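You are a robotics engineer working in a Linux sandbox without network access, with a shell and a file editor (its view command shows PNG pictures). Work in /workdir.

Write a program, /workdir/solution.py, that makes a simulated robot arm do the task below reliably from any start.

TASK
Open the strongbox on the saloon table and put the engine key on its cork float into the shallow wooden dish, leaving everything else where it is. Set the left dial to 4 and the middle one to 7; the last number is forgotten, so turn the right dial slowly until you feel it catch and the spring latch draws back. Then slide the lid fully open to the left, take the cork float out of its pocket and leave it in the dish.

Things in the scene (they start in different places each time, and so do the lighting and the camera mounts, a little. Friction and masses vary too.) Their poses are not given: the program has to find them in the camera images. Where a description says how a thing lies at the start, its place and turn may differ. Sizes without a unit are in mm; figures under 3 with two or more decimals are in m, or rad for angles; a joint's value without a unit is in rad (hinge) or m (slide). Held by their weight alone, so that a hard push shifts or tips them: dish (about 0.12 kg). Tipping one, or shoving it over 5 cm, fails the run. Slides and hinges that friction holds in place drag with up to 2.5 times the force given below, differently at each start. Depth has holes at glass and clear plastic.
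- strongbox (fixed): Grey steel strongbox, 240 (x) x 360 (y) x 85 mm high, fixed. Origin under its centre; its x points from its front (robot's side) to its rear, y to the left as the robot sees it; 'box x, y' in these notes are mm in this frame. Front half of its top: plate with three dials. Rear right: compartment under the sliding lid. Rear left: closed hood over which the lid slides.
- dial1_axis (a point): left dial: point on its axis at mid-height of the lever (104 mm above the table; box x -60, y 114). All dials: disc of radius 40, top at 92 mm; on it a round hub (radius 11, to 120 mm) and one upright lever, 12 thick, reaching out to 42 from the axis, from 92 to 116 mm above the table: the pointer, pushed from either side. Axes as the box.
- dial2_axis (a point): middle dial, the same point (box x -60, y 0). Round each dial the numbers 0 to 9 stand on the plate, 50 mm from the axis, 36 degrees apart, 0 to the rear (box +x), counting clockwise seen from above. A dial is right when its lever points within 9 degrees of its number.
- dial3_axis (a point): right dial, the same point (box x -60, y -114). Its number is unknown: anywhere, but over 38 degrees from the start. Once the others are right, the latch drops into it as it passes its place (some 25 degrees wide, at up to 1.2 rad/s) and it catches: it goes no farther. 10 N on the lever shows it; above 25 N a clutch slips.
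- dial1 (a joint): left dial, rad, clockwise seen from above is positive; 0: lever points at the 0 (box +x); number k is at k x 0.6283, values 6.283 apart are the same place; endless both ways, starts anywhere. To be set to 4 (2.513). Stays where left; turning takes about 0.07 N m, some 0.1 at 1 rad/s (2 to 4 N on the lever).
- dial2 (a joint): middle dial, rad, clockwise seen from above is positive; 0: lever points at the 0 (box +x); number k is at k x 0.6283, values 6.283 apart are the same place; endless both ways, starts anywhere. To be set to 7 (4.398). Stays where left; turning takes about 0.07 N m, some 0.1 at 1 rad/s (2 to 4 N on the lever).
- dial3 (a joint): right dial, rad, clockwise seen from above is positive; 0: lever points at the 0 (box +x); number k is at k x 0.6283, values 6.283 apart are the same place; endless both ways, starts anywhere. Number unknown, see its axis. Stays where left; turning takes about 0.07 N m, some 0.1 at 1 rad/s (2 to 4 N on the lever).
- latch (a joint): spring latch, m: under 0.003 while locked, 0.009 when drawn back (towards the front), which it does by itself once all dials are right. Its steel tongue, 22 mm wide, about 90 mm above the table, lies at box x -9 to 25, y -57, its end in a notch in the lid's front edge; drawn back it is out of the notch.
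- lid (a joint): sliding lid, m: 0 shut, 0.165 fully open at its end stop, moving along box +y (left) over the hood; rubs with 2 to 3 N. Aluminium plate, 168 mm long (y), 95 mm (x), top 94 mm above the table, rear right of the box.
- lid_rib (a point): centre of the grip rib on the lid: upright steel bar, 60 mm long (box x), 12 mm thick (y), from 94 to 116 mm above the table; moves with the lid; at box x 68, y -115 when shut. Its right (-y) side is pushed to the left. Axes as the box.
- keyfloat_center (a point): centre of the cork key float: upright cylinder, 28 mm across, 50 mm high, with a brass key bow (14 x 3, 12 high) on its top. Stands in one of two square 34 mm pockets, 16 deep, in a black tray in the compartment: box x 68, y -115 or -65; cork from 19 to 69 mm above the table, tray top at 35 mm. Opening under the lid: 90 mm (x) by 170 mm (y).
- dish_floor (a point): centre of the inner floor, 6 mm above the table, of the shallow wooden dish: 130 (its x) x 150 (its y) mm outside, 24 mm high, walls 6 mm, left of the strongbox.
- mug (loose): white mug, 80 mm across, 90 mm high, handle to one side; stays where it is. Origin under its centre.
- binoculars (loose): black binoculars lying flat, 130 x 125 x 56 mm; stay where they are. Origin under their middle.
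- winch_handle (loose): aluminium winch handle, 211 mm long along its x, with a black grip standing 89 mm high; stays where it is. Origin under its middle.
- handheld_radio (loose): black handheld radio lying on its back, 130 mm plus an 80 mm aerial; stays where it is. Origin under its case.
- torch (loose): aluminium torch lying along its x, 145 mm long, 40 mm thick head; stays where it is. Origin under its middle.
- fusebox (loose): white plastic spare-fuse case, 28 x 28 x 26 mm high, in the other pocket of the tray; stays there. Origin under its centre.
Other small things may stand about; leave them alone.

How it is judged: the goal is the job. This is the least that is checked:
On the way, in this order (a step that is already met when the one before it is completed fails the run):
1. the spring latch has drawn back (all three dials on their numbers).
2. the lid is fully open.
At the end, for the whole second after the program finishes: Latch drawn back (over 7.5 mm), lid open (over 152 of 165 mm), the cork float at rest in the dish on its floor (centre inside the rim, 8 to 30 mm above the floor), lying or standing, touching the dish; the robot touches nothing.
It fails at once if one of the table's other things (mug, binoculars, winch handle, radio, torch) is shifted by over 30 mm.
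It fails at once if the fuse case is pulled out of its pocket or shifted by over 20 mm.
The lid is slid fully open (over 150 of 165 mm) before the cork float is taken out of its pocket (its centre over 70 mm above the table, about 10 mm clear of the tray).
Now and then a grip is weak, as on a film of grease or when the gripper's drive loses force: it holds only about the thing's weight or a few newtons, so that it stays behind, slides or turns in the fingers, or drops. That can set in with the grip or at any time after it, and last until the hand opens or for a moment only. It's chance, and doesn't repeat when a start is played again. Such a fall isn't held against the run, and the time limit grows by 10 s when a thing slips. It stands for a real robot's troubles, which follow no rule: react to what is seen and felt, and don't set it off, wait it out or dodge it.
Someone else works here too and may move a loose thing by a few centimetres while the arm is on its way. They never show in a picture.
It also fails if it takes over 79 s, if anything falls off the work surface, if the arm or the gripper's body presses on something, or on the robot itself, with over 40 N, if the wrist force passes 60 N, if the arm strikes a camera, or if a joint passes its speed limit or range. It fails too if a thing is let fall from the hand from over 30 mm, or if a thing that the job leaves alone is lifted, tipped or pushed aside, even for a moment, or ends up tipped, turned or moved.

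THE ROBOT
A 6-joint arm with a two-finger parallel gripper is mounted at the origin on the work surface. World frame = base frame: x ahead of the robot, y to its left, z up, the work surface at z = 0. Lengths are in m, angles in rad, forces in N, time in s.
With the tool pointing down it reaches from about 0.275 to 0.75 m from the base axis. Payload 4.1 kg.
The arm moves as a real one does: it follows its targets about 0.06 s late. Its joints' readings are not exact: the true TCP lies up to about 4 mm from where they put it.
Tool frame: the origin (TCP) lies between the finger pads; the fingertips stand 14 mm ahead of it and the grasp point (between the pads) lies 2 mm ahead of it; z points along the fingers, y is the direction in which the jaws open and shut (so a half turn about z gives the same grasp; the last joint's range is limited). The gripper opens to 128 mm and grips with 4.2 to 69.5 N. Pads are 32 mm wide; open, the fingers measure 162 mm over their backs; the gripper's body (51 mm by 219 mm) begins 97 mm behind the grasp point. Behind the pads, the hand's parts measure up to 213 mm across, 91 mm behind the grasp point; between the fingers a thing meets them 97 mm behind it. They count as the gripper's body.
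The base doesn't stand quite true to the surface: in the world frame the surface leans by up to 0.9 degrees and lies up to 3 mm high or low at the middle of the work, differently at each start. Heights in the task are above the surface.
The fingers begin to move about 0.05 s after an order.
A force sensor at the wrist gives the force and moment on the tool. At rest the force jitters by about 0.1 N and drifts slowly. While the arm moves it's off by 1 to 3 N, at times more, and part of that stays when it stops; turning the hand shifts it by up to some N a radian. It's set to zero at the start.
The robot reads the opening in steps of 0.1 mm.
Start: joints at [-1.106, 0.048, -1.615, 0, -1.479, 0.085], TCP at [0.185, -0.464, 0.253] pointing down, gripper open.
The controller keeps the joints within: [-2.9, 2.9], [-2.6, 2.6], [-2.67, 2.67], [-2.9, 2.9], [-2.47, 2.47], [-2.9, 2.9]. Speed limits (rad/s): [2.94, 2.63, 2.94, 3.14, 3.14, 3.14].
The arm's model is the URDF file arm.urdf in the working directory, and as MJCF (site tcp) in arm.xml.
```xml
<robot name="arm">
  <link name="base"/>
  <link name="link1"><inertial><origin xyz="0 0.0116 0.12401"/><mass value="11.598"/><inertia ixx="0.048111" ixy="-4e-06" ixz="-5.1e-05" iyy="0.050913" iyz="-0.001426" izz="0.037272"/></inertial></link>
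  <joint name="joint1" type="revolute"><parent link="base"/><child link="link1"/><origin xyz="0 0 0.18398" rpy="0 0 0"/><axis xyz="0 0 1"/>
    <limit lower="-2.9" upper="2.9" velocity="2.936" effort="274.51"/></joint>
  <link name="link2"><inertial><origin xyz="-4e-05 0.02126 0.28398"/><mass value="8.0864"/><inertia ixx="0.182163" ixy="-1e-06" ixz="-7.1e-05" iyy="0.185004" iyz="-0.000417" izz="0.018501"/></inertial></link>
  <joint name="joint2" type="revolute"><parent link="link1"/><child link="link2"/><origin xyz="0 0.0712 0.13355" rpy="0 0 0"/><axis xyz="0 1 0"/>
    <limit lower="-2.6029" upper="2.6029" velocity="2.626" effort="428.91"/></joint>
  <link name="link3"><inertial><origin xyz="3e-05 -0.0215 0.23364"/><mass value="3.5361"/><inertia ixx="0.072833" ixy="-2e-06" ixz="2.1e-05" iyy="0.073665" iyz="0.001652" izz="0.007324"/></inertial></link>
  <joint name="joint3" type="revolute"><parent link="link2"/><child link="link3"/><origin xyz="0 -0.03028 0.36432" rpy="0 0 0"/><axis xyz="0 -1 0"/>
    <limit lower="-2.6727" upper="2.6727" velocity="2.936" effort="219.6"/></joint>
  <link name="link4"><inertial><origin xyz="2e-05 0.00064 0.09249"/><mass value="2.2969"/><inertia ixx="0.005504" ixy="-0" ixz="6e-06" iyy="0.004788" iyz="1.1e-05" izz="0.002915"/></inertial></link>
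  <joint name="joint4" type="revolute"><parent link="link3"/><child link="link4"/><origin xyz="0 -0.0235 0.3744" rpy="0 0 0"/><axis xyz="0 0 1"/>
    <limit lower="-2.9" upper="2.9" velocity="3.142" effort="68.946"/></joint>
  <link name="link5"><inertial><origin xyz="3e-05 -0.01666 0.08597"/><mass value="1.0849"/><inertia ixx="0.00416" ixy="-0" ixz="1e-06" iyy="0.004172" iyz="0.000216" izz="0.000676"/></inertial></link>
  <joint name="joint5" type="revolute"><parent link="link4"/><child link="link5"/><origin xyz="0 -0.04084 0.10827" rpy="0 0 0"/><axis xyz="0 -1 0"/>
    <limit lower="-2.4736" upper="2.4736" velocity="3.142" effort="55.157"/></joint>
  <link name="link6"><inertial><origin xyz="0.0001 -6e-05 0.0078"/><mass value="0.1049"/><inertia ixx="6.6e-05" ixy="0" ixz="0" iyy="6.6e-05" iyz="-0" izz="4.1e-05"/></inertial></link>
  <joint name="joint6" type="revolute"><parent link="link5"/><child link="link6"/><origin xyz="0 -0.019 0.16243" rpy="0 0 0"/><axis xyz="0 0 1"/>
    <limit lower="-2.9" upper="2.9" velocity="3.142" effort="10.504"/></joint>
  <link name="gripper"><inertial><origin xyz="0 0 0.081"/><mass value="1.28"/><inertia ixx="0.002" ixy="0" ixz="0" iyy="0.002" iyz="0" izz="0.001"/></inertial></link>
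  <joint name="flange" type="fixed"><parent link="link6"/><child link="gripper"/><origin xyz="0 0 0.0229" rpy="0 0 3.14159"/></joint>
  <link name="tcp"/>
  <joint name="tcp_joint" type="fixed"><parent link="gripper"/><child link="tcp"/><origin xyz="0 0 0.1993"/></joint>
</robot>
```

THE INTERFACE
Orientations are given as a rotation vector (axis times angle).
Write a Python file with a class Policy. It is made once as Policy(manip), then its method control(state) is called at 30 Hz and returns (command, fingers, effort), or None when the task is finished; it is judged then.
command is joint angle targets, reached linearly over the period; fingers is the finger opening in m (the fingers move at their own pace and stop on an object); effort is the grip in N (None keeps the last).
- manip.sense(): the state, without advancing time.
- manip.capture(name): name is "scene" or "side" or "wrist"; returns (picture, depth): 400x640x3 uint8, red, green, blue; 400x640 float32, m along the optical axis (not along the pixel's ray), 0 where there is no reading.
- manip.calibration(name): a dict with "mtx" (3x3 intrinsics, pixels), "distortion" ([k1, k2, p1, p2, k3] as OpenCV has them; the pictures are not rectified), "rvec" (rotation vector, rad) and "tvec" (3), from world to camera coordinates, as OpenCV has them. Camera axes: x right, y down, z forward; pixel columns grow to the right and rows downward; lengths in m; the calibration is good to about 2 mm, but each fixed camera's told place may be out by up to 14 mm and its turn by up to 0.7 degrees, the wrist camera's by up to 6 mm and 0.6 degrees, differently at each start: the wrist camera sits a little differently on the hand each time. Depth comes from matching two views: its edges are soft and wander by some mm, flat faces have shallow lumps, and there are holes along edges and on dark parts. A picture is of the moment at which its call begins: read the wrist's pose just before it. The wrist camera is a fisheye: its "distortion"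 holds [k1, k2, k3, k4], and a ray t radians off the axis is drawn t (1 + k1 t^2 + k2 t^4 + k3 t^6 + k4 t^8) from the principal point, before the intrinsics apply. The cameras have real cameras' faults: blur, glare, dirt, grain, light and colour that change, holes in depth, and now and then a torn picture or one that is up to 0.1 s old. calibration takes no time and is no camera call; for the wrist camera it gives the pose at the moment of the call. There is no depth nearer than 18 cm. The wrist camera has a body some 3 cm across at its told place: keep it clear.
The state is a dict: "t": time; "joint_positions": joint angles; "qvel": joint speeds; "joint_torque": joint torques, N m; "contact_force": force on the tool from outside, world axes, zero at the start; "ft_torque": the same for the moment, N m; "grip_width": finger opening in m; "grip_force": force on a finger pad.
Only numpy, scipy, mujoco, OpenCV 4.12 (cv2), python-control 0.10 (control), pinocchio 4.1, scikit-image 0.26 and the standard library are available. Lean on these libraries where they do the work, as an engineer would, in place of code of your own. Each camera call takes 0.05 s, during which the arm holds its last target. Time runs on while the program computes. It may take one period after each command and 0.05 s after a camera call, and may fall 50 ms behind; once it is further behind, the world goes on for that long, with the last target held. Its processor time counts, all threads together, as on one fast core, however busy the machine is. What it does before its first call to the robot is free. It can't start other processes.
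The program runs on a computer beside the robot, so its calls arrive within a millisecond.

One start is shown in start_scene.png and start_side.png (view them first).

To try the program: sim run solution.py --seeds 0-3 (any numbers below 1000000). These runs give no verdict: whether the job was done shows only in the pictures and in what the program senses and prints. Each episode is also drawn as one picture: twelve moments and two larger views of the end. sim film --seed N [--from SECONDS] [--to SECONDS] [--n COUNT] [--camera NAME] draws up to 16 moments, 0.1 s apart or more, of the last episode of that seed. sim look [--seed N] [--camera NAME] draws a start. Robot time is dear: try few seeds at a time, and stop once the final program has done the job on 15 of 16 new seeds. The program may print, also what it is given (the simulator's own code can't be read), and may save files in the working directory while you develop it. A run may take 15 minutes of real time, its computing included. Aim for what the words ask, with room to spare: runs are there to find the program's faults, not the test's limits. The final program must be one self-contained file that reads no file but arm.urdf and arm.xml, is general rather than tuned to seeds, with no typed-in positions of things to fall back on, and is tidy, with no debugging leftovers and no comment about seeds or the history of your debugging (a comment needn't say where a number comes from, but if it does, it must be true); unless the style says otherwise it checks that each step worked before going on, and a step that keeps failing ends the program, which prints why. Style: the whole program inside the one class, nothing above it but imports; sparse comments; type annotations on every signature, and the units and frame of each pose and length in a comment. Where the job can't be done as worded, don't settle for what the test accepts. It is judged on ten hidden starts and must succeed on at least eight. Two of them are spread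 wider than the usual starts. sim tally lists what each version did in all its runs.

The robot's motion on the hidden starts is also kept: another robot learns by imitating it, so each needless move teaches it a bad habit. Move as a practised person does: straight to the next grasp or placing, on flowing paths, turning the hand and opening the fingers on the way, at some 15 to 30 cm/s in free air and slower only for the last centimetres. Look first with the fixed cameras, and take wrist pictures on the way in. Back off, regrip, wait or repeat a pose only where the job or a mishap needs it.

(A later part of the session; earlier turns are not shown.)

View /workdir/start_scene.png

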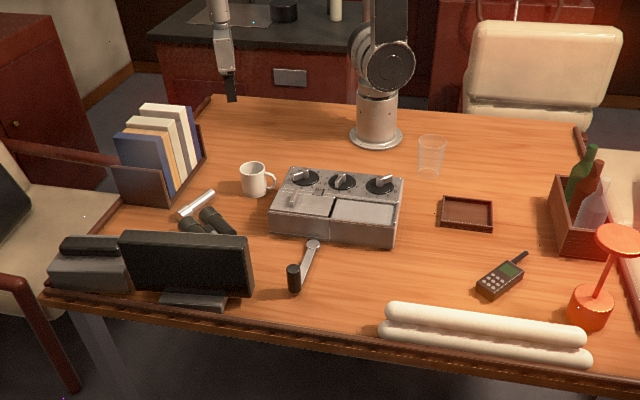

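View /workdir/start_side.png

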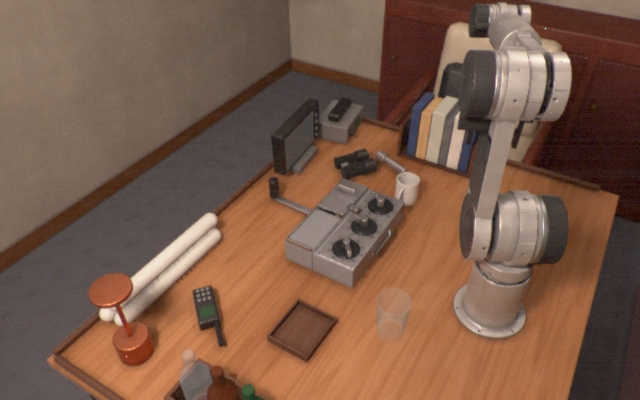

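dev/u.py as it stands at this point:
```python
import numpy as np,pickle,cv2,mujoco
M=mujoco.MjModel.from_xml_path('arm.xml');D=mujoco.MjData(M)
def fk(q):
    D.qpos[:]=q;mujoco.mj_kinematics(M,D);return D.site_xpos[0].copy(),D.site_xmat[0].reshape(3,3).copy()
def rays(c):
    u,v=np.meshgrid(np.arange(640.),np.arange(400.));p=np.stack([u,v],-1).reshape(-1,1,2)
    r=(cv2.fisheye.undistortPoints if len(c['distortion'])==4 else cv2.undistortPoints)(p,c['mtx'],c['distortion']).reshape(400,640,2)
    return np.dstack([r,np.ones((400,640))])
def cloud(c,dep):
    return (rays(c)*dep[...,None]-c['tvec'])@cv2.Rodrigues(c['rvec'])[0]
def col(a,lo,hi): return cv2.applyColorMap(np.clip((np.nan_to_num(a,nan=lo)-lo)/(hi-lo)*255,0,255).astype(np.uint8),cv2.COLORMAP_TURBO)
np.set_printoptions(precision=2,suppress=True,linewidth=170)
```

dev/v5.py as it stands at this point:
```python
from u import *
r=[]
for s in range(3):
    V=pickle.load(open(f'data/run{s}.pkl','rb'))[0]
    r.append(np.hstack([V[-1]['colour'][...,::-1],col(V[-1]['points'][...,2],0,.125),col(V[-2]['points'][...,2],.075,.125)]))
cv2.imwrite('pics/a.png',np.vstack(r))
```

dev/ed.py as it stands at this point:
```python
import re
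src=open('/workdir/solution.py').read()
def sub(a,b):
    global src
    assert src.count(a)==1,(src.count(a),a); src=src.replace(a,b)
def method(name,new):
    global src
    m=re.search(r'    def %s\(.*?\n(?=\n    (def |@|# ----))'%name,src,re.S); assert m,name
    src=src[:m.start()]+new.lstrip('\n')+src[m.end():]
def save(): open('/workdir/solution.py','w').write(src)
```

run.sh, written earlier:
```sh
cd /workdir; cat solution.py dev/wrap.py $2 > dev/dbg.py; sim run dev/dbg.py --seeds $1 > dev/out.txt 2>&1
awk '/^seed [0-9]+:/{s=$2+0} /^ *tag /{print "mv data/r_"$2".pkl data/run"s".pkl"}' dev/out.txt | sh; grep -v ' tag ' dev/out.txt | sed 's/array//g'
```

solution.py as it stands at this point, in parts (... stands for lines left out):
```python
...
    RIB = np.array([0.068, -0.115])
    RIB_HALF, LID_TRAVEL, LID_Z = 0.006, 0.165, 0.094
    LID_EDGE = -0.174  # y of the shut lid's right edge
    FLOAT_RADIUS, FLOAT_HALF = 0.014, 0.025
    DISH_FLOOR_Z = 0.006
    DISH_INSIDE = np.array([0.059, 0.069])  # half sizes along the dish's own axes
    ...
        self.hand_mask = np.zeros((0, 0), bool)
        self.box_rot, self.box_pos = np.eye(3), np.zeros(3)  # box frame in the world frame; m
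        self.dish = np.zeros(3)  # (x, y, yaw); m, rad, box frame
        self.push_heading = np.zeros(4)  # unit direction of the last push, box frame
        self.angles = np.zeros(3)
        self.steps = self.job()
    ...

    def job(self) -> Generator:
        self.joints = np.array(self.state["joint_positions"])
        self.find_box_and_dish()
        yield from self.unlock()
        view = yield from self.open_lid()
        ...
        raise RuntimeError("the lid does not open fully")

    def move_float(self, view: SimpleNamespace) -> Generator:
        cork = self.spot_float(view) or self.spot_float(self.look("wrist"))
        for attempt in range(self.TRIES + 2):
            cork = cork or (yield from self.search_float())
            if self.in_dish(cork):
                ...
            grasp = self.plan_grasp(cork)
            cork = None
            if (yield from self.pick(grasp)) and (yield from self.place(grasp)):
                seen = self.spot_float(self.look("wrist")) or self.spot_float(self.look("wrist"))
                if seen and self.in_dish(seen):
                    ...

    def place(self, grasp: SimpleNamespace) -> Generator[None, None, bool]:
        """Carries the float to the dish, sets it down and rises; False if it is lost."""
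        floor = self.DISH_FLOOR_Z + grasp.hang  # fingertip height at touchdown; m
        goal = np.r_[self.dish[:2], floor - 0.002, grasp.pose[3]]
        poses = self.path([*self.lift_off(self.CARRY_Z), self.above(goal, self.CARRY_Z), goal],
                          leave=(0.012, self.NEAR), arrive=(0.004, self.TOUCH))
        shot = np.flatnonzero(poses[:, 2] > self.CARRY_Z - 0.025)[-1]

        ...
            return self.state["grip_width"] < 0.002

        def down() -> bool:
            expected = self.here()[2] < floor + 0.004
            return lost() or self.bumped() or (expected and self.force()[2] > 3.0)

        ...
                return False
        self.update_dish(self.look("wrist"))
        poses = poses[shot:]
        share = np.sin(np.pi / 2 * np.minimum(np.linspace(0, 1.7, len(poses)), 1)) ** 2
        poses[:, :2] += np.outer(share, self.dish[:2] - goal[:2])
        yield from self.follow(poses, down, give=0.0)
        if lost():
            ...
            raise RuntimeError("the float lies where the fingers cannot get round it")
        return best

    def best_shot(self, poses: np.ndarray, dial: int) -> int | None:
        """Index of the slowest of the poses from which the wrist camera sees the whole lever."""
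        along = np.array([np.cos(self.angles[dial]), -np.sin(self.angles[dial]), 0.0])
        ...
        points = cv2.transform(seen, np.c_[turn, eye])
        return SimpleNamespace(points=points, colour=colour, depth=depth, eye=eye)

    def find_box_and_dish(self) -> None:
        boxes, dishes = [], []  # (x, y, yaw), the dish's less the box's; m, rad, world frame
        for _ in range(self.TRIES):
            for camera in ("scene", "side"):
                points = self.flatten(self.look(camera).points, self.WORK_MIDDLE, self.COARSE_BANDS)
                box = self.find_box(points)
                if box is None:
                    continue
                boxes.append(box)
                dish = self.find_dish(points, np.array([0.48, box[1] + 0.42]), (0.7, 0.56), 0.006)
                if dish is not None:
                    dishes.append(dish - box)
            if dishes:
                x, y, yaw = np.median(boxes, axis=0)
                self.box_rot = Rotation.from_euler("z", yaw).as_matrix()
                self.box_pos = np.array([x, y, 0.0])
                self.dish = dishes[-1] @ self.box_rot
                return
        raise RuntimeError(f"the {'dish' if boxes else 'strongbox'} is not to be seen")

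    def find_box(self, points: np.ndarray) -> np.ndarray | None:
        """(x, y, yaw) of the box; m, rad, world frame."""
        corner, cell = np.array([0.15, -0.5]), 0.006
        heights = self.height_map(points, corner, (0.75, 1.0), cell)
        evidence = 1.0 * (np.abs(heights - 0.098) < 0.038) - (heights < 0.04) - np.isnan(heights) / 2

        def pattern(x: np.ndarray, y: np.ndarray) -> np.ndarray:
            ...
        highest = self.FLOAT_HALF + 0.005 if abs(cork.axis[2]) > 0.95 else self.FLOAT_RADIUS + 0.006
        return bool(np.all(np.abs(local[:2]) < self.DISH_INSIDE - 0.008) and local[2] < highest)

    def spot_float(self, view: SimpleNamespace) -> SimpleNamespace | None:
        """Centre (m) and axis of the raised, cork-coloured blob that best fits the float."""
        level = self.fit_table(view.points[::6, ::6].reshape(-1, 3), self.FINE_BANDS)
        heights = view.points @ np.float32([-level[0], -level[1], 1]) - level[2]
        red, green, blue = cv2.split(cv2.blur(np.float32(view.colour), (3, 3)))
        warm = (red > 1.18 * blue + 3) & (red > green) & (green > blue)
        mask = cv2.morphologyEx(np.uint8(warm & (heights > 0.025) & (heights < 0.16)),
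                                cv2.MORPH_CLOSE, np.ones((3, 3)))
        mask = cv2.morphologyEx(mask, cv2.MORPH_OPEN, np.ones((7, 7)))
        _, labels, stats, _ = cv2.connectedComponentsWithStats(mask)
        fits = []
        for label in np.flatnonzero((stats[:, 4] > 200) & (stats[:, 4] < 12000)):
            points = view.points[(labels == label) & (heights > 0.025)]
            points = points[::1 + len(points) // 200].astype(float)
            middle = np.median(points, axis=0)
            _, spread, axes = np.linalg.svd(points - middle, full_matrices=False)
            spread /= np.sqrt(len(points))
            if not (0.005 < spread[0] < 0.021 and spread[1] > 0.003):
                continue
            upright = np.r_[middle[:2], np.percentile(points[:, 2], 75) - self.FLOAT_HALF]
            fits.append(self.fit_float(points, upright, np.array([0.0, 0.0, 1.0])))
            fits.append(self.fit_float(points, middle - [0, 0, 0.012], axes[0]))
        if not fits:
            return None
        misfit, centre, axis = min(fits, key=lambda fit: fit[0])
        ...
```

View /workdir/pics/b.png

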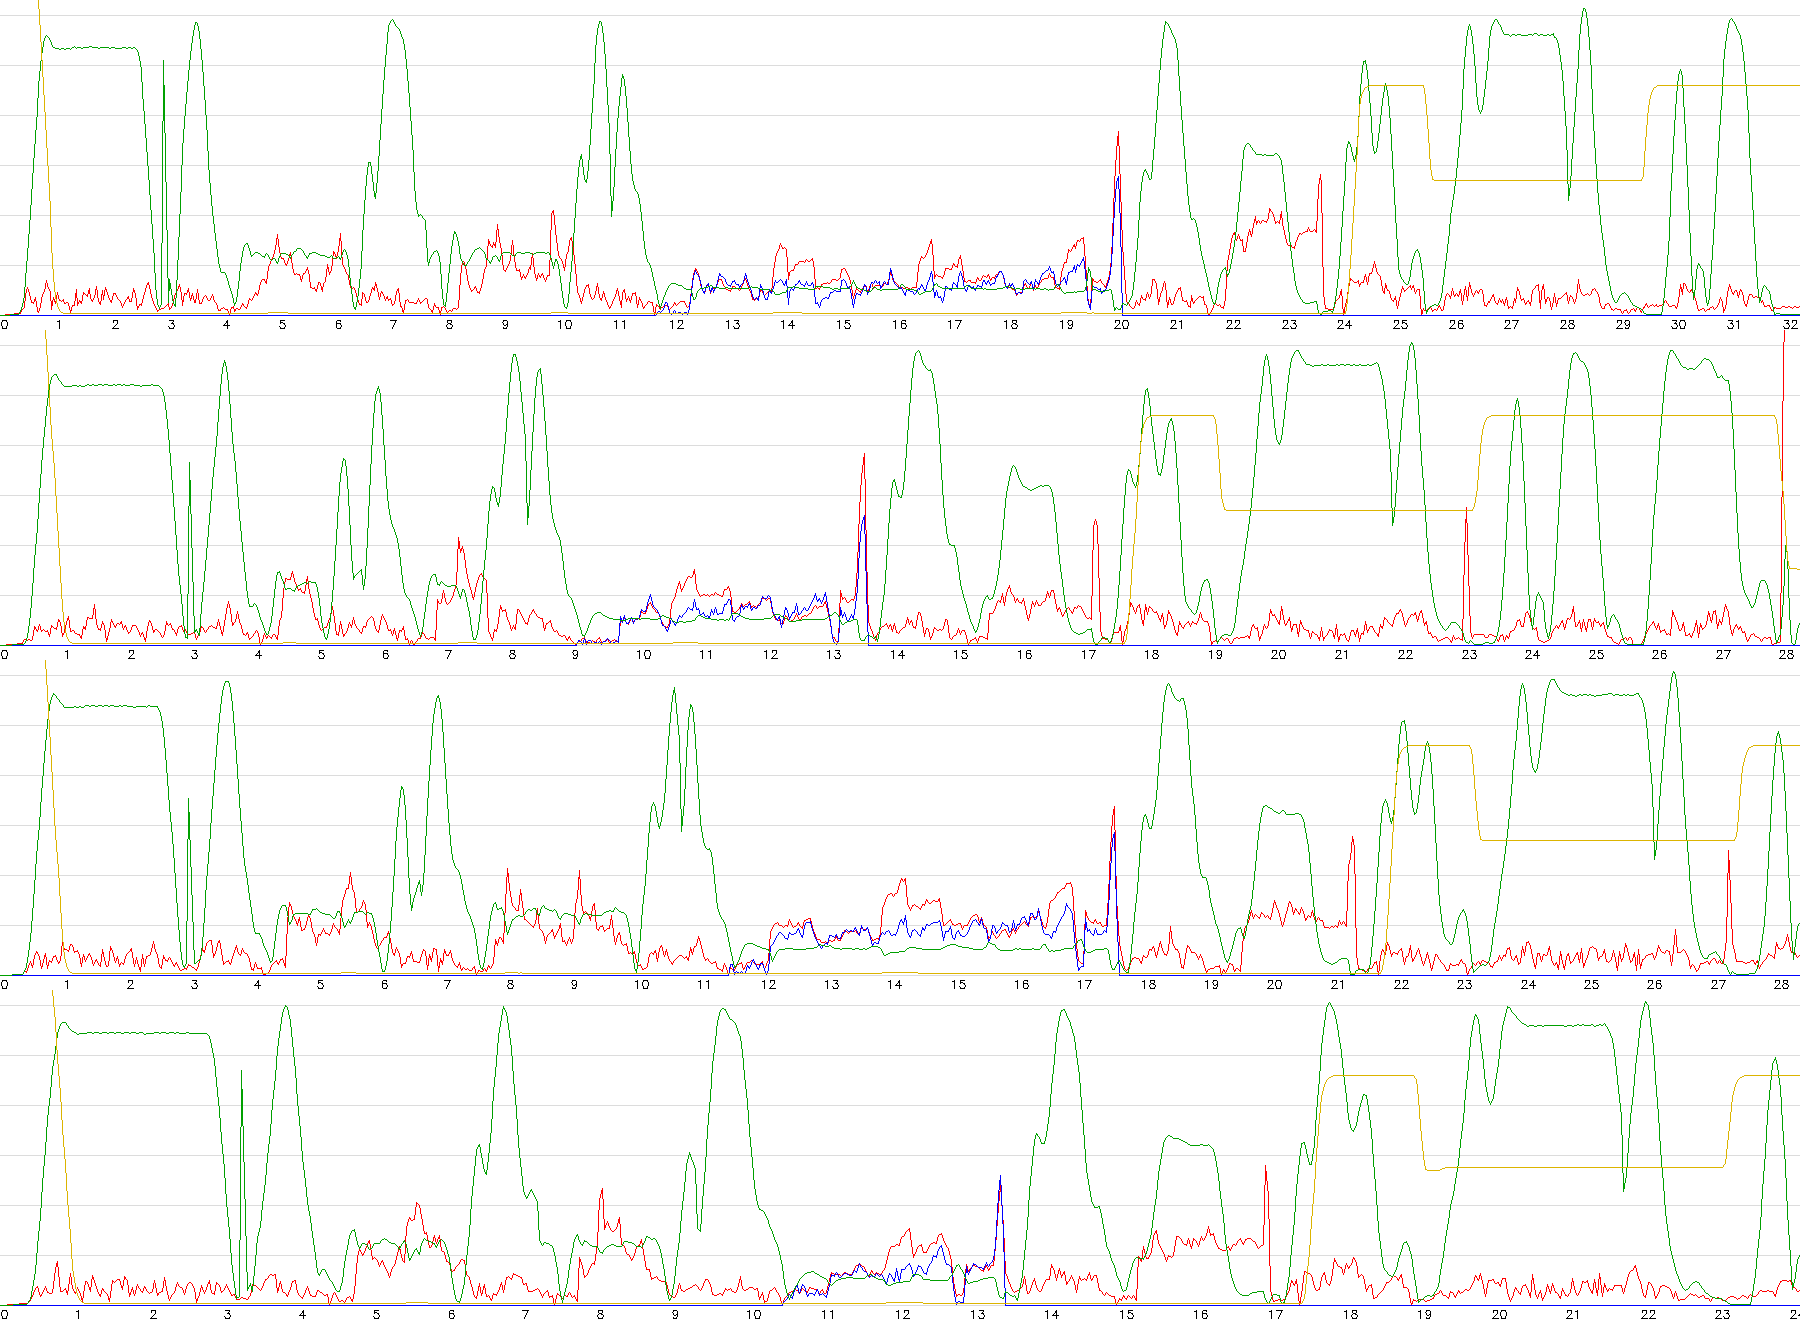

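```bash
cd /workdir; cat > dev/v5.py <<'E'
from u import *
r=[]
for s,i in ((3,-5),(3,-4),(4,-3),(4,-1),(5,-1),(6,-1)):
    V=pickle.load(open(f'data/run{s}.pkl','rb'))[0]
    r.append(np.vstack([V[i]['colour'][...,::-1],col(V[i]['points'][...,2],-.01,.125)]))
cv2.imwrite('pics/a.png',np.vstack([np.hstack(r[:3]),np.hstack(r[3:])]))
E
python3 dev/v5.py
```

View /workdir/pics/a.png

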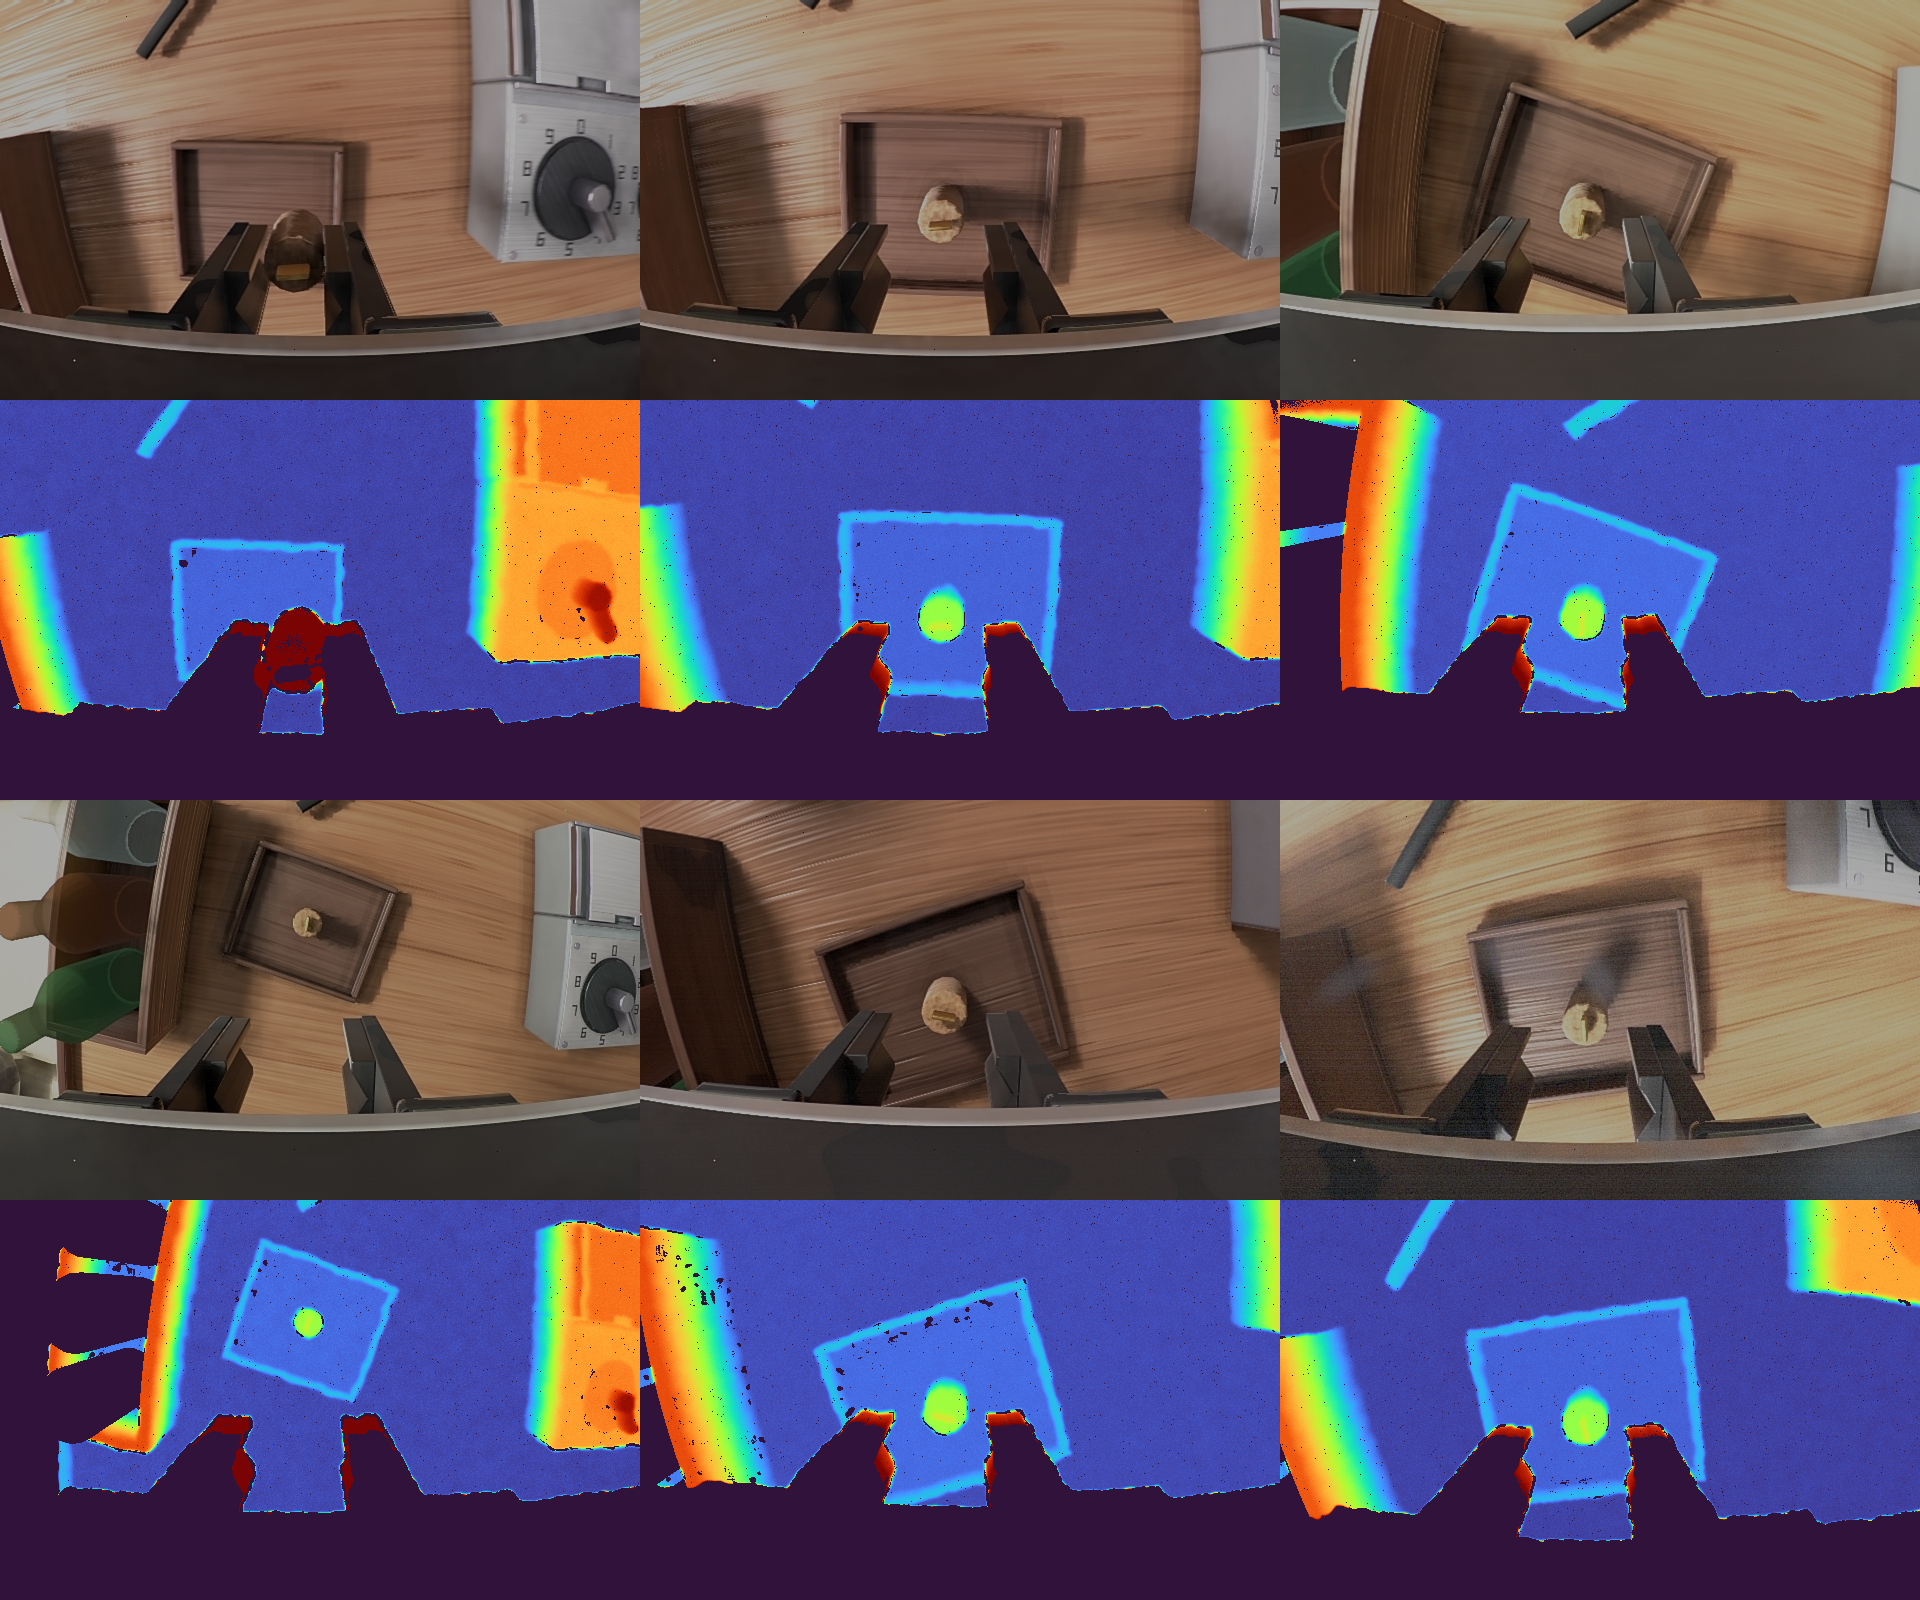

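```bash
cd /workdir; cat > dev/e2.py <<'E'
from ed import *
method('spot_float','''
    def spot_float(self, view: SimpleNamespace) -> SimpleNamespace | None:
        """The raised, cork-coloured blob in a wrist picture that is most like the float."""
        heights = self.flatten(view.points, view.eye[:2], self.FINE_BANDS)[..., 2]
        red, green, blue = cv2.split(cv2.blur(np.float32(view.colour), (3, 3)))
        warm = (red > 1.18 * blue + 3) & (red > 0.97 * green) & (green > blue)
        raised = (heights > 0.025) & (heights < 0.16) & (view.depth > 0.21)
        mask = cv2.morphologyEx(np.uint8(warm & raised), cv2.MORPH_CLOSE, np.ones((3, 3)))
        mask = cv2.morphologyEx(mask, cv2.MORPH_OPEN, np.ones((7, 7)))
        _, labels, stats, _ = cv2.connectedComponentsWithStats(mask)
        fits = []
        for label in np.flatnonzero((stats[:, 4] > 200) & (stats[:, 4] < 12000)):
            points = view.points[(labels == label) & raised]
            points = points[::1 + len(points) // 200].astype(float)
            middle = np.median(points, axis=0)
            _, spread, axes = np.linalg.svd(points - middle, full_matrices=False)
            spread /= np.sqrt(len(points))
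            if 0.005 < spread[0] < 0.024 and spread[1] > 0.0025:
                upright = np.r_[middle[:2], np.percentile(points[:, 2], 70) - self.FLOAT_HALF]
                fits.append(self.fit_float(view, points, upright, np.array([0.0, 0.0, 1.0])))
                fits.append(self.fit_float(view, points, middle - [0, 0, 0.012], axes[0]))
        return max(filter(None, fits), key=lambda fit: fit.score, default=None)
''')
method('fit_float','''
    def fit_float(self, view: SimpleNamespace, blob: np.ndarray, centre: np.ndarray,
                  axis: np.ndarray) -> SimpleNamespace | None:
        """Refines a guess of the float's centre (m) and axis; None if the depth contradicts it."""
        def gaps(points: np.ndarray, x: np.ndarray) -> np.ndarray:
            unit = x[3:] / np.linalg.norm(x[3:])
            along = (points - x[:3]) @ unit
            off_axis = np.linalg.norm(points - x[:3] - np.outer(along, unit), axis=1)
            return np.maximum(off_axis - self.FLOAT_RADIUS, np.abs(along) - self.FLOAT_HALF)

        guess, pull = np.r_[centre, axis], np.repeat([0.5, 0.01], 3)
        x = optimize.least_squares(lambda x: np.r_[gaps(blob, x), pull * (x - guess)], guess,
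                                   loss="cauchy", f_scale=0.001, x_scale=0.01 / pull,
                                   max_nfev=15, ftol=1e-3).x
        centre, axis = x[:3], x[3:] / np.linalg.norm(x[3:])

        # The real float fills its outline and stands proud of what is round it.
        near = self.patch(view, centre, (0.045, 0.045))
        sight = centre - view.eye
        facing = abs(axis @ sight) / np.linalg.norm(sight)
        outline = self.FLOAT_RADIUS * (np.pi * self.FLOAT_RADIUS * facing
                                       + 4 * self.FLOAT_HALF * np.sqrt(1 - facing**2))
        focal = self.manip.calibration("wrist")["mtx"][0, 0]
        filled = np.sum(np.abs(gaps(near, x)) < 0.003) * (sight @ sight) / (outline * focal**2)
        gap = gaps(np.c_[near[:, :2], np.full(len(near), centre[2])], x)
        ring = near[np.abs(gap - 0.010) < 0.004, 2]
        proud = np.sum(ring < centre[2] + 0.006) / max(len(ring), 1)
        inliers = np.mean(np.abs(gaps(blob, x)) < 0.002)
        if filled < 0.6 or proud < 0.4 or inliers < 0.5 or filled + proud + inliers < 2.1:
            return None
        return SimpleNamespace(centre=centre, axis=axis, score=filled + proud + inliers, view=view)
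''')
sub('''    def best_shot(''','''    def plan_placing(self, grasp: SimpleNamespace) -> np.ndarray:
        """Touchdown pose in the dish that keeps the gripper's body clear of tall things."""
        poses = [np.array([self.dish[0], self.dish[1] - shift, self.DISH_FLOOR_Z + grasp.hang, yaw])
                 for yaw in sorted([grasp.pose[3], *np.linspace(-1.5, 1.5, 9)],
                                   key=lambda yaw: abs(yaw - grasp.pose[3]))
                 for shift in (0.0, 0.02)]

        def overlap(pose: np.ndarray) -> int:
            turn = Rotation.from_euler("z", pose[3]).as_matrix()[:2, :2]
            inside = np.all(np.abs((self.tall - pose[:2]) @ turn) < [0.055, 0.135], axis=1)
            return inside.sum() // 10

        return min(poses, key=overlap)

    def best_shot(''')
sub('''        floor = self.DISH_FLOOR_Z + grasp.hang  # fingertip height at touchdown; m
        goal = np.r_[self.dish[:2], floor - 0.002, grasp.pose[3]]
''','''        touchdown, dish = self.plan_placing(grasp), self.dish
        goal = self.above(touchdown, touchdown[2] - 0.005)
''')
sub("arrive=(0.004, self.TOUCH)","arrive=(0.008, self.TOUCH)")
sub("< floor + 0.004","< touchdown[2] + 0.004")
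sub("self.dish[:2] - goal[:2])","self.dish[:2] - dish[:2])")
sub("np.linspace(0, 1.7, len(poses))","np.linspace(0, 2, len(poses))")
sub('''        self.push_heading = np.zeros(4)  # unit''','''        self.tall = np.zeros((0, 2))  # (x, y) of tall things left of the box; m, box frame
        self.push_heading = np.zeros(4)  # unit''')
method('find_box_and_dish','''
    def find_box_and_dish(self) -> None:
        """Each fixed camera's finds are counted from the box as it sees it, to cancel its error."""
        boxes, dish_seen = [], False
        for _ in range(self.TRIES):
            for camera in ("scene", "side"):
                points = self.flatten(self.look(camera).points, self.WORK_MIDDLE, self.COARSE_BANDS)
                box = self.find_box(points)
                if box is None:
                    continue
                boxes.append(box)
                left_of_box = np.array([self.WORK_MIDDLE[0], box[1] + 0.42])  # m, world frame
                dish = self.find_dish(points, left_of_box, (0.76, 0.6), 0.006)
                if dish is not None:
                    turn = Rotation.from_euler("z", box[2]).as_matrix()
                    tall = (points[np.abs(points[..., 2] - 0.2) < 0.1, :2] - box[:2]) @ turn[:2, :2]
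                    self.dish, self.tall = (dish - box) @ turn, tall[tall[:, 1] > 0.21]
                    dish_seen = True
            if dish_seen:
                x, y, yaw = np.median(boxes, axis=0)
                self.box_rot = Rotation.from_euler("z", yaw).as_matrix()
                self.box_pos = np.array([x, y, 0.0])
                return
        raise RuntimeError(f"the {'dish' if boxes else 'strongbox'} is not to be seen")
''')
sub('''        cork = self.spot_float(view) or self.spot_float(self.look("wrist"))
        for attempt''','''        cork = self.float_in_pocket(view) or self.float_in_pocket(self.look("wrist"))
        for attempt''')
sub('''    def spot_float(''','''    def float_in_pocket(self, view: SimpleNamespace) -> SimpleNamespace | None:
        for pocket in self.POCKETS:
            points = self.patch(view, pocket, (0.02, 0.02))
            points = points[points[:, 2] > pocket[2] + 0.008]
            if len(points) > 400:
                blob = points[::1 + len(points) // 200].astype(float)
                return self.fit_float(view, blob, pocket, np.array([0.0, 0.0, 1.0]))
        return None

    def spot_float(''')
sub("        fits = []\n","        fits = [self.float_in_pocket(view)]\n")
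sub("    FLOAT_RADIUS, FLOAT_HALF","    POCKETS = np.array([[0.068, -0.065, 0.044], [0.068, -0.115, 0.044]])  # the float's centre\n    FLOAT_RADIUS, FLOAT_HALF")
save()
E
grep -q float_in_pocket solution.py || python3 dev/e2.py
cat > dev/t2.py <<'E'
from u import *
import sys,time
from types import SimpleNamespace as NS
src=open('solution.py').read().replace("        if filled < ","        if filled+proud+inliers>1.5: print('     ',centre*1000,axis,np.array([filled,proud,inliers]))\n        if filled < ")
exec(src)
P=Policy(NS(calibration=lambda n:{'mtx':np.array([[419.3]])}))
for s in sys.argv[1:]:
    V=pickle.load(open(f'data/run{s}.pkl','rb'))[0]
    for i,v in enumerate(V):
        if v['cam']=='wrist' and i>2:
            c=P.spot_float(NS(**v));print(s,i,'%.1f'%v['t'],c and (c.centre*1000,round(c.score,2)))
E
python3 dev/t2.py 3 4 5 6
cat > dev/drop.py <<'E'

Logged = Policy
class Policy(Logged):
    n=0
    def control(s,st):
        r=Logged.control(s,st)
        if r is None: return r
        if 'place' in s.tr[-1][0] or s.n>0: s.n+=1
        k=int(np.random.default_rng(s.tag).integers(4,75))
        if k<=s.n<k+5:
            if s.n==k: print('DROP',k,s.here())
            return r[0],.032,r[2]
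        return r
E
sh dev/run.sh 10-15 dev/drop.py | grep -v -e find_box -e in_dish -e find_dish
```

```text
      [ 54.92 -62.2   93.64] [-0.06 -0.53  0.85] [0.45 1.   0.34]
3 3 7.5 None
3 4 10.9 None
      [ 64.09 -59.01 106.13] [ 0.54  0.83 -0.11] [0.32 1.   0.71]
      [ -57.05 -289.92   25.27] [0.06 0.18 0.98] [0.66 0.97 0.74]
      [ -55.4  -289.81   29.64] [-0.   -0.2  -0.98] [0.29 0.97 0.78]
3 5 20.1 (array([ -57.05, -289.92,   25.27]), np.float64(2.37))
      [ 67.82 -65.08  45.45] [-0.02 -0.    1.  ] [0.91 1.   0.84]
      [ 67.8  -65.17  45.39] [ 0. -0.  1.] [0.92 1.   0.81]
      [ 67.78 -65.18  45.45] [-0.01  0.    1.  ] [0.92 1.   0.81]
3 6 23.8 (array([ 67.82, -65.08,  45.45]), np.float64(2.75))
3 7 28.1 None
      [-99.45 376.52  30.65] [0.   0.04 1.  ] [0.98 0.72 0.83]
      [-99.46 376.5   30.65] [0.   0.04 1.  ] [0.98 0.72 0.83]
      [-102.12  165.58   49.44] [-0.18 -0.    0.98] [0.46 0.6  0.99]
      [-106.37  192.95   50.97] [ 0.01 -0.02 -1.  ] [0.5  0.67 0.99]
3 8 30.5 (array([-99.46, 376.5 ,  30.65]), np.float64(2.54))
      [-100.6   376.01   28.37] [-0.05 -0.05  1.  ] [1.04 1.   0.82]
      [-100.52  376.14   28.43] [-0.05 -0.09  1.  ] [1.03 1.   0.82]
      [-123.47  704.73   55.48] [0.   0.05 1.  ] [0.44 0.95 0.77]
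      [-123.48  704.75   55.78] [0.   0.05 1.  ] [0.43 0.95 0.77]
      [-213.54  692.96   64.2 ] [-0.09  0.1   0.99] [0.33 0.95 0.85]
      [-213.53  692.96   64.26] [-0.1   0.1   0.99] [0.33 0.95 0.85]
3 9 31.7 (array([-100.6 ,  376.01,   28.37]), np.float64(2.86))
      [-99.33 378.11  30.08] [-0.    0.01  1.  ] [1.07 1.   0.8 ]
      [-99.68 377.94  30.14] [ 0.    0.17 -0.99] [0.98 1.   0.8 ]
      [-123.44  705.93   59.42] [-0.04  0.04  1.  ] [0.41 0.98 0.73]
      [-123.38  705.86   56.7 ] [-0.06  0.04  1.  ] [0.4  0.98 0.73]
      [-213.03  696.12   71.94] [ 0.03 -0.03  1.  ] [0.35 1.   0.89]
      [-213.03  695.53   72.63] [-0.06 -0.   -1.  ] [0.37 1.   0.98]
3 10 32.0 (array([-99.33, 378.11,  30.08]), np.float64(2.87))
      [-100.03  377.6    30.24] [-0.04 -0.06  1.  ] [1.04 1.   0.81]
      [-99.74 377.93  30.28] [-0.11 -0.12  0.99] [0.96 1.   0.82]
      [-121.97  706.48   58.32] [0.04 0.09 1.  ] [0.4  1.   0.73]
      [-122.1   706.4    58.14] [-0.03 -0.08 -1.  ] [0.4  1.   0.73]
      [-212.67  669.15   73.33] [ 0.1  -0.03  0.99] [0.33 0.68 0.98]
      [-212.15  669.06   77.43] [-0.08  0.04 -1.  ] [0.31 0.66 0.99]
3 11 32.3 (array([-100.03,  377.6 ,   30.24]), np.float64(2.86))
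4 3 5.6 None
4 4 8.2 None
4 5 13.7 None
      [ 67.98 -65.07  45.48] [-0.02 -0.03  1.  ] [0.84 0.99 0.85]
      [ 133.4  -144.8    62.34] [0.   0.48 0.88] [0.14 0.69 0.72]
      [ 133.4  -144.83   62.42] [-0.   -0.48 -0.88] [0.14 0.69 0.71]
      [ 68.18 -65.88  45.6 ] [-0.02  0.    1.  ] [0.85 0.99 0.8 ]
      [ 64.16 -70.95  49.02] [0.31 0.41 0.86] [1.09 0.99 0.63]
4 6 17.4 (array([ 64.16, -70.95,  49.02]), np.float64(2.71))
      [ 60.9  660.57  58.41] [-0.06  0.    1.  ] [0.31 1.   0.89]
      [ 60.33 660.48  56.45] [-0.09 -0.   -1.  ] [0.33 1.   0.88]
      [-76.31 191.91  52.49] [0.14 0.05 0.99] [0.49 0.76 0.57]
      [-78.11 191.51  52.61] [-0.26 -0.07 -0.96] [0.5  0.75 0.55]
4 7 21.8 None
      [ 61.37 659.27  24.27] [-0.01  0.    1.  ] [0.3  1.   0.98]
      [ 60.95 659.35  27.86] [-0.02  0.   -1.  ] [0.3  1.   0.98]
      [  5.23 439.98  32.38] [0. 0. 1.] [1.02 0.67 0.89]
      [  5.24 439.96  32.38] [-0.  0.  1.] [1.02 0.67 0.89]
4 8 24.2 (array([  5.23, 439.98,  32.38]), np.float64(2.58))
      [ 78.2  684.12  75.58] [-0.01 -0.07  1.  ] [0.6  1.   0.79]
      [ 78.19 684.12  75.56] [ 0.01  0.07 -1.  ] [0.6  1.   0.79]
      [  4.51 439.87  31.57] [-0.07  0.01  1.  ] [0.95 1.   0.77]
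      [  4.52 439.83  31.55] [-0.07  0.02  1.  ] [0.95 1.   0.77]
      [-15.55 702.45  76.31] [ 0.11 -0.05  0.99] [0.48 1.   0.86]
      [-15.67 702.48  76.37] [-0.12  0.05 -0.99] [0.48 1.   0.87]
4 9 25.4 (array([  4.52, 439.83,  31.55]), np.float64(2.72))
      [  4.84 440.46  31.75] [-0.05 -0.01  1.  ] [0.95 1.   0.82]
      [  4.68 446.58  35.79] [ 0.03 -0.64  0.77] [0.48 1.   0.7 ]
      [-15.96 703.65  76.5 ] [ 0.1  -0.06  0.99] [0.46 1.   0.8 ]
      [-22.69 677.89  76.87] [-0.12 -0.04 -0.99] [0.38 0.42 0.76]
4 10 25.7 (array([  4.84, 440.46,  31.75]), np.float64(2.77))
5 3 6.5 None
      [ 62.66 -58.33  91.43] [0.22 0.83 0.51] [0.16 1.   0.7 ]
5 4 10.7 None
      [ -50.02 -314.79   50.46] [0.16 0.23 0.96] [0.31 0.75 0.71]
      [ -28.37 -329.48   51.23] [-0.13 -0.26 -0.96] [0.36 0.62 0.83]
5 5 17.7 None
      [ 67.92 -63.67  44.15] [-0.01  0.01  1.  ] [0.93 0.99 0.83]
      [ 67.69 -64.04  44.1 ] [0.   0.02 1.  ] [0.94 1.   0.78]
      [ 67.68 -64.04  44.1 ] [0.01 0.02 1.  ] [0.94 1.   0.78]
5 6 21.4 (array([ 67.92, -63.67,  44.15]), np.float64(2.75))
      [-164.68  664.71   37.57] [0.12 0.01 0.99] [0.5  1.   0.98]
      [-165.57  664.64   36.57] [0.2  0.02 0.98] [0.49 1.   0.97]
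5 7 26.0 None
      [-181.07  406.53   32.18] [-0.01  0.03  1.  ] [0.99 0.7  0.84]
      [-181.09  406.51   32.16] [-0.    0.03  1.  ] [0.99 0.7  0.84]
5 8 28.4 (array([-181.07,  406.53,   32.18]), np.float64(2.54))
6 3 7.1 None
6 4 9.2 None
6 5 13.5 None
      [  68.26 -114.65   44.66] [ 0.01 -0.03  1.  ] [0.88 0.98 0.83]
      [107.6  -49.01  52.22] [-0.02  0.32  0.95] [0.35 0.73 0.66]
      [107.58 -49.2   51.61] [ 0.02 -0.34 -0.94] [0.35 0.73 0.67]
      [  68.62 -114.99   44.88] [-0.01 -0.    1.  ] [0.88 0.98 0.81]
      [  68.61 -114.98   44.89] [-0.01 -0.    1.  ] [0.88 0.98 0.81]
6 6 17.1 (array([  68.26, -114.65,   44.66]), np.float64(2.69))
6 7 21.7 None
      [-205.64  324.21   30.  ] [-0.01 -0.    1.  ] [1.   0.74 0.86]
      [-205.63  324.19   30.  ] [-0.01 -0.    1.  ] [1.   0.74 0.86]
6 8 24.1 (array([-205.63,  324.19,   30.  ]), np.float64(2.59))
seed 10: ran (31.61 s, 0.42 s of it while the program computed)
  peaks (forces smoothed over 0.04 s; joint_speed as a share of its limit): {'wrist_N': 20.55, 'joint_speed': 0.48}
  printed:
    3.4 locate_dials True (([-71. , 175.8,  39.6]), ([0.5536, 0.0911, 0.0027]), ([-0.0042, -0.004 ,  0.0016])) 31ms
    6.8 read_dial None [ -0.2 175.8  39.6] 15ms
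    10.5 read_dial None [-0.2 -1.3 39.6] 18ms
    16.1 latch_drawn True  7ms
    19.8 lid_travel 0.1663855016231537  4ms
    19.8 plan_grasp namespace(pose=([ 0.0675, -0.1157,  0.0508,  0.    ]), opening=0.046, hang=np.float64(0.03136652336528539))  3ms
    DROP 59 [-0.0519  0.1793  0.1865  0.0017]
    25.5 spot_float namespace(centre=([-0.0949,  0.2618,  0.0189]), axis=([-0.3145,  0.9299,  0.191 ]), score=np.float64(2.8843671467492875),   43ms
    25.8 spot_float namespace(centre=([-0.0945,  0.2605,  0.0186]), axis=([-0.2942,  0.9358,  0.1945]), score=np.float64(2.869403687955873),   49ms
    25.8 plan_grasp namespace(pose=([-0.0945,  0.2605,  0.0096, -1.2662]), opening=0.056, hang=np.float64(0.009594951414457995))  4ms
    29.8 spot_float namespace(centre=([-0.0952,  0.2627,  0.0194]), axis=([-0.2445,  0.9498,  0.1949]), score=np.float64(2.7719117524302344),   43ms
    30.1 spot_float namespace(centre=([-0.094 ,  0.2612,  0.0189]), axis=([-0.2574,  0.9465,  0.1949]), score=np.float64(2.8349176808620276),   47ms
    Gave up at 30.1 s: the float lies where the fingers cannot get round it
seed 11: ran (34.07 s, 0.32 s of it while the program computed)
  peaks (forces smoothed over 0.04 s; joint_speed as a share of its limit): {'wrist_N': 23.74, 'joint_speed': 0.34}
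  printed:
    2.6 locate_dials True (([-145.1,  155.4,   35.9]), ([ 0.5755, -0.1422, -0.001 ]), ([-0.0055,  0.0015, -0.0004])) 31ms
    6.9 read_dial None [  0.  155.4  35.9] 15ms
    10.4 read_dial None [ 0.  -0.6 35.9] 17ms
    17.5 latch_drawn True  13ms
    21.4 lid_travel 0.16820773482322693  4ms
    21.4 plan_grasp namespace(pose=([ 0.0678, -0.0635,  0.0503,  0.    ]), opening=0.046, hang=np.float64(0.031366810633025356))  3ms
    DROP 33 [ 0.0508  0.0073  0.187  -0.0027]
    26.0 spot_float namespace(centre=([-0.0159,  0.067 ,  0.0999]), axis=([-0.8817,  0.4713, -0.0201]), score=np.float64(3.0650425637965437),   32ms
    26.3 spot_float namespace(centre=([-0.0152,  0.0669,  0.1004]), axis=([-0.8858,  0.4638, -0.0136]), score=np.float64(3.050685249582751),   28ms
    26.3 plan_grasp namespace(pose=([-0.0152,  0.0669,  0.0955, -0.4824]), opening=0.044, hang=np.float64(0.009433572736314629))  4ms
    32.6 spot_float namespace(centre=([-0.055 ,  0.4525,  0.0236]), axis=([-0.8898,  0.4564,  0.005 ]), score=np.float64(2.783832322204472),   50ms
    Done at 32.6 s: the float is in the dish.
seed 12: ran (32.62 s, 0.3 s of it while the program computed)
  peaks (forces smoothed over 0.04 s; joint_speed as a share of its limit): {'wrist_N': 12.85, 'joint_speed': 0.32}
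  printed:
    3.1 locate_dials True (([-53.9,  76.4,  40.4]), ([0.5342, 0.0127, 0.0025]), ([ 0.0008, -0.0012, -0.0034])) 31ms
    5.6 read_dial None [-4.  76.4 40.4] 14ms
    8.7 read_dial None [-4.  -2.2 40.4] 14ms
    16.2 latch_drawn True  9ms
    20.1 lid_travel 0.16758514940738678  8ms
    20.1 plan_grasp namespace(pose=([ 0.0675, -0.0644,  0.0512,  0.    ]), opening=0.046, hang=np.float64(0.03166766011850026))  4ms
    DROP 14 [ 0.0667 -0.0645  0.0809  0.0001]
    24.1 spot_float namespace(centre=([ 0.0676, -0.067 ,  0.0444]), axis=([ 0.002 , -0.0096,  1.    ]), score=np.float64(2.7821810406901477),   37ms
    24.4 spot_float namespace(centre=([ 0.0669, -0.066 ,  0.0448]), axis=([ 0.0078, -0.0663,  0.9978]), score=np.float64(2.7774785419150074),   36ms
    24.4 plan_grasp namespace(pose=([ 0.0669, -0.066 ,  0.0508,  0.    ]), opening=0.046, hang=np.float64(0.031879269496067515))  4ms
    31.2 spot_float namespace(centre=([-0.1484,  0.3057,  0.0304]), axis=([-0.0051,  0.0077,  1.    ]), score=np.float64(2.6022434260135134),   26ms
    Done at 31.2 s: the float is in the dish.
seed 13: ran (31.17 s, 0.32 s of it while the program computed)
  peaks (forces smoothed over 0.04 s; joint_speed as a share of its limit): {'wrist_N': 18.43, 'joint_speed': 0.32}; upsets: ['dish was moved 32 mm at 3.8 s']
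  printed:
    3.1 locate_dials True (([130.4,  59.8,  65.3]), ([0.527 , 0.0051, 0.0032]), ([-0.001 ,  0.0028, -0.0022])) 33ms
    6.8 read_dial None [-3.4 59.8 65.3] 18ms
    9.7 read_dial None [-3.4 -0.6 65.3] 12ms
    15.0 latch_drawn True  6ms
    18.7 lid_travel 0.16787537932395935  4ms
    18.7 plan_grasp namespace(pose=([ 0.0675, -0.0647,  0.0498,  0.    ]), opening=0.046, hang=np.float64(0.031675029474332025))  4ms
    DROP 4 [ 0.0676 -0.0647  0.05    0.0003]
    22.5 spot_float namespace(centre=([ 0.0687, -0.0666,  0.0431]), axis=([0.001 , 0.0118, 0.9999]), score=np.float64(2.7614266835283487),   40ms
    22.8 spot_float namespace(centre=([ 0.0679, -0.0659,  0.0432]), axis=([-0.0518,  0.002 ,  0.9987]), score=np.float64(2.762851509231753),   35ms
    22.8 plan_grasp namespace(pose=([ 0.0679, -0.0659,  0.0492,  0.    ]), opening=0.046, hang=np.float64(0.031691519170461334))  4ms
    29.7 spot_float namespace(centre=([-0.1666,  0.3094,  0.0332]), axis=([-0.0149, -0.055 ,  0.9984]), score=np.float64(2.6162671122338197),   31ms
    Done at 29.7 s: the float is in the dish.
seed 14: ran (33.27 s, 0.25 s of it while the program computed)
  peaks (forces smoothed over 0.04 s; joint_speed as a share of its limit): {'wrist_N': 14.68, 'joint_speed': 0.31}
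  printed:
    3.1 locate_dials True (([144.8, 142.6,  29.7]), ([ 0.557 ,  0.0156, -0.001 ]), ([-0.0033,  0.0008, -0.0026])) 32ms
    7.6 read_dial None [ -0.  142.6  29.7] 14ms
    11.0 read_dial None [-0.  -2.  29.7] 13ms
    15.9 latch_drawn True  12ms
    19.5 lid_travel 0.16666555404663086  6ms
    19.5 plan_grasp namespace(pose=([ 0.0677, -0.1155,  0.0514,  0.    ]), opening=0.046, hang=np.float64(0.032020253156296995))  4ms
    DROP 21 [ 0.0676 -0.1141  0.1395 -0.002 ]
    23.8 spot_float namespace(centre=([ 0.0727, -0.1239,  0.0454]), axis=([ 0.2284, -0.7695,  0.5964]), score=np.float64(2.839468670363219),   36ms
    24.2 spot_float namespace(centre=([ 0.0728, -0.1238,  0.0452]), axis=([-0.2118,  0.7672, -0.6054]), score=np.float64(2.8954626665956487),   32ms
    24.2 plan_grasp namespace(pose=([ 0.069 , -0.1179,  0.0404, -1.0015]), opening=0.036, hang=np.float64(0.021497447596115604))  4ms
    31.9 spot_float namespace(centre=([-0.0554,  0.3232,  0.0196]), axis=([-0.3753,  0.9269, -0.0097]), score=np.float64(2.8025397210964544),   22ms
    Done at 31.9 s: the float is in the dish.
seed 15: ran (33.13 s, 0.28 s of it while the program computed)
  peaks (forces smoothed over 0.04 s; joint_speed as a share of its limit): {'wrist_N': 11.32, 'joint_speed': 0.36}
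  printed:
    3.1 locate_dials True (([96.4, 50.4, 25. ]), ([ 0.5502, -0.008 , -0.0035]), ([-0.0004, -0.0062, -0.0059])) 31ms
    6.1 read_dial None [ 1.4 50.4 25. ] 13ms
    9.1 read_dial None [ 1.4 -4.3 25. ] 13ms
    16.6 latch_drawn True  9ms
    20.3 lid_travel 0.1668512225151062  4ms
    20.3 plan_grasp namespace(pose=([ 0.0679, -0.1147,  0.0525,  0.3927]), opening=0.046, hang=np.float64(0.03139681757473959))  4ms
    DROP 39 [0.0087 0.0048 0.1859 0.394 ]
    25.3 spot_float namespace(centre=([-0.0093,  0.0454,  0.1098]), axis=([0.0111, 0.0334, 0.9994]), score=np.float64(2.8975278463629968),   29ms
    25.6 spot_float namespace(centre=([-0.0091,  0.0459,  0.1098]), axis=([0.0121, 0.0252, 0.9996]), score=np.float64(2.8739172832381774),   29ms
    25.6 plan_grasp namespace(pose=([-0.0091,  0.0459,  0.1158,  0.    ]), opening=0.046, hang=np.float64(0.03138199055821121))  4ms
    31.7 spot_float namespace(centre=([-0.1305,  0.2983,  0.0303]), axis=([-0.0144,  0.0101,  0.9998]), score=np.float64(2.5828615451616113),   46ms
    Done at 31.7 s: the float is in the dish.
seed 10 drawn, picture: /workdir/pics/film_27_10.png
seed 11 drawn, picture: /workdir/pics/film_27_11.png
seed 12 drawn, picture: /workdir/pics/film_27_12.png
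seed 13 drawn, picture: /workdir/pics/film_27_13.png
seed 14 drawn, picture: /workdir/pics/film_27_14.png
seed 15 drawn, picture: /workdir/pics/film_27_15.png
6 run
```

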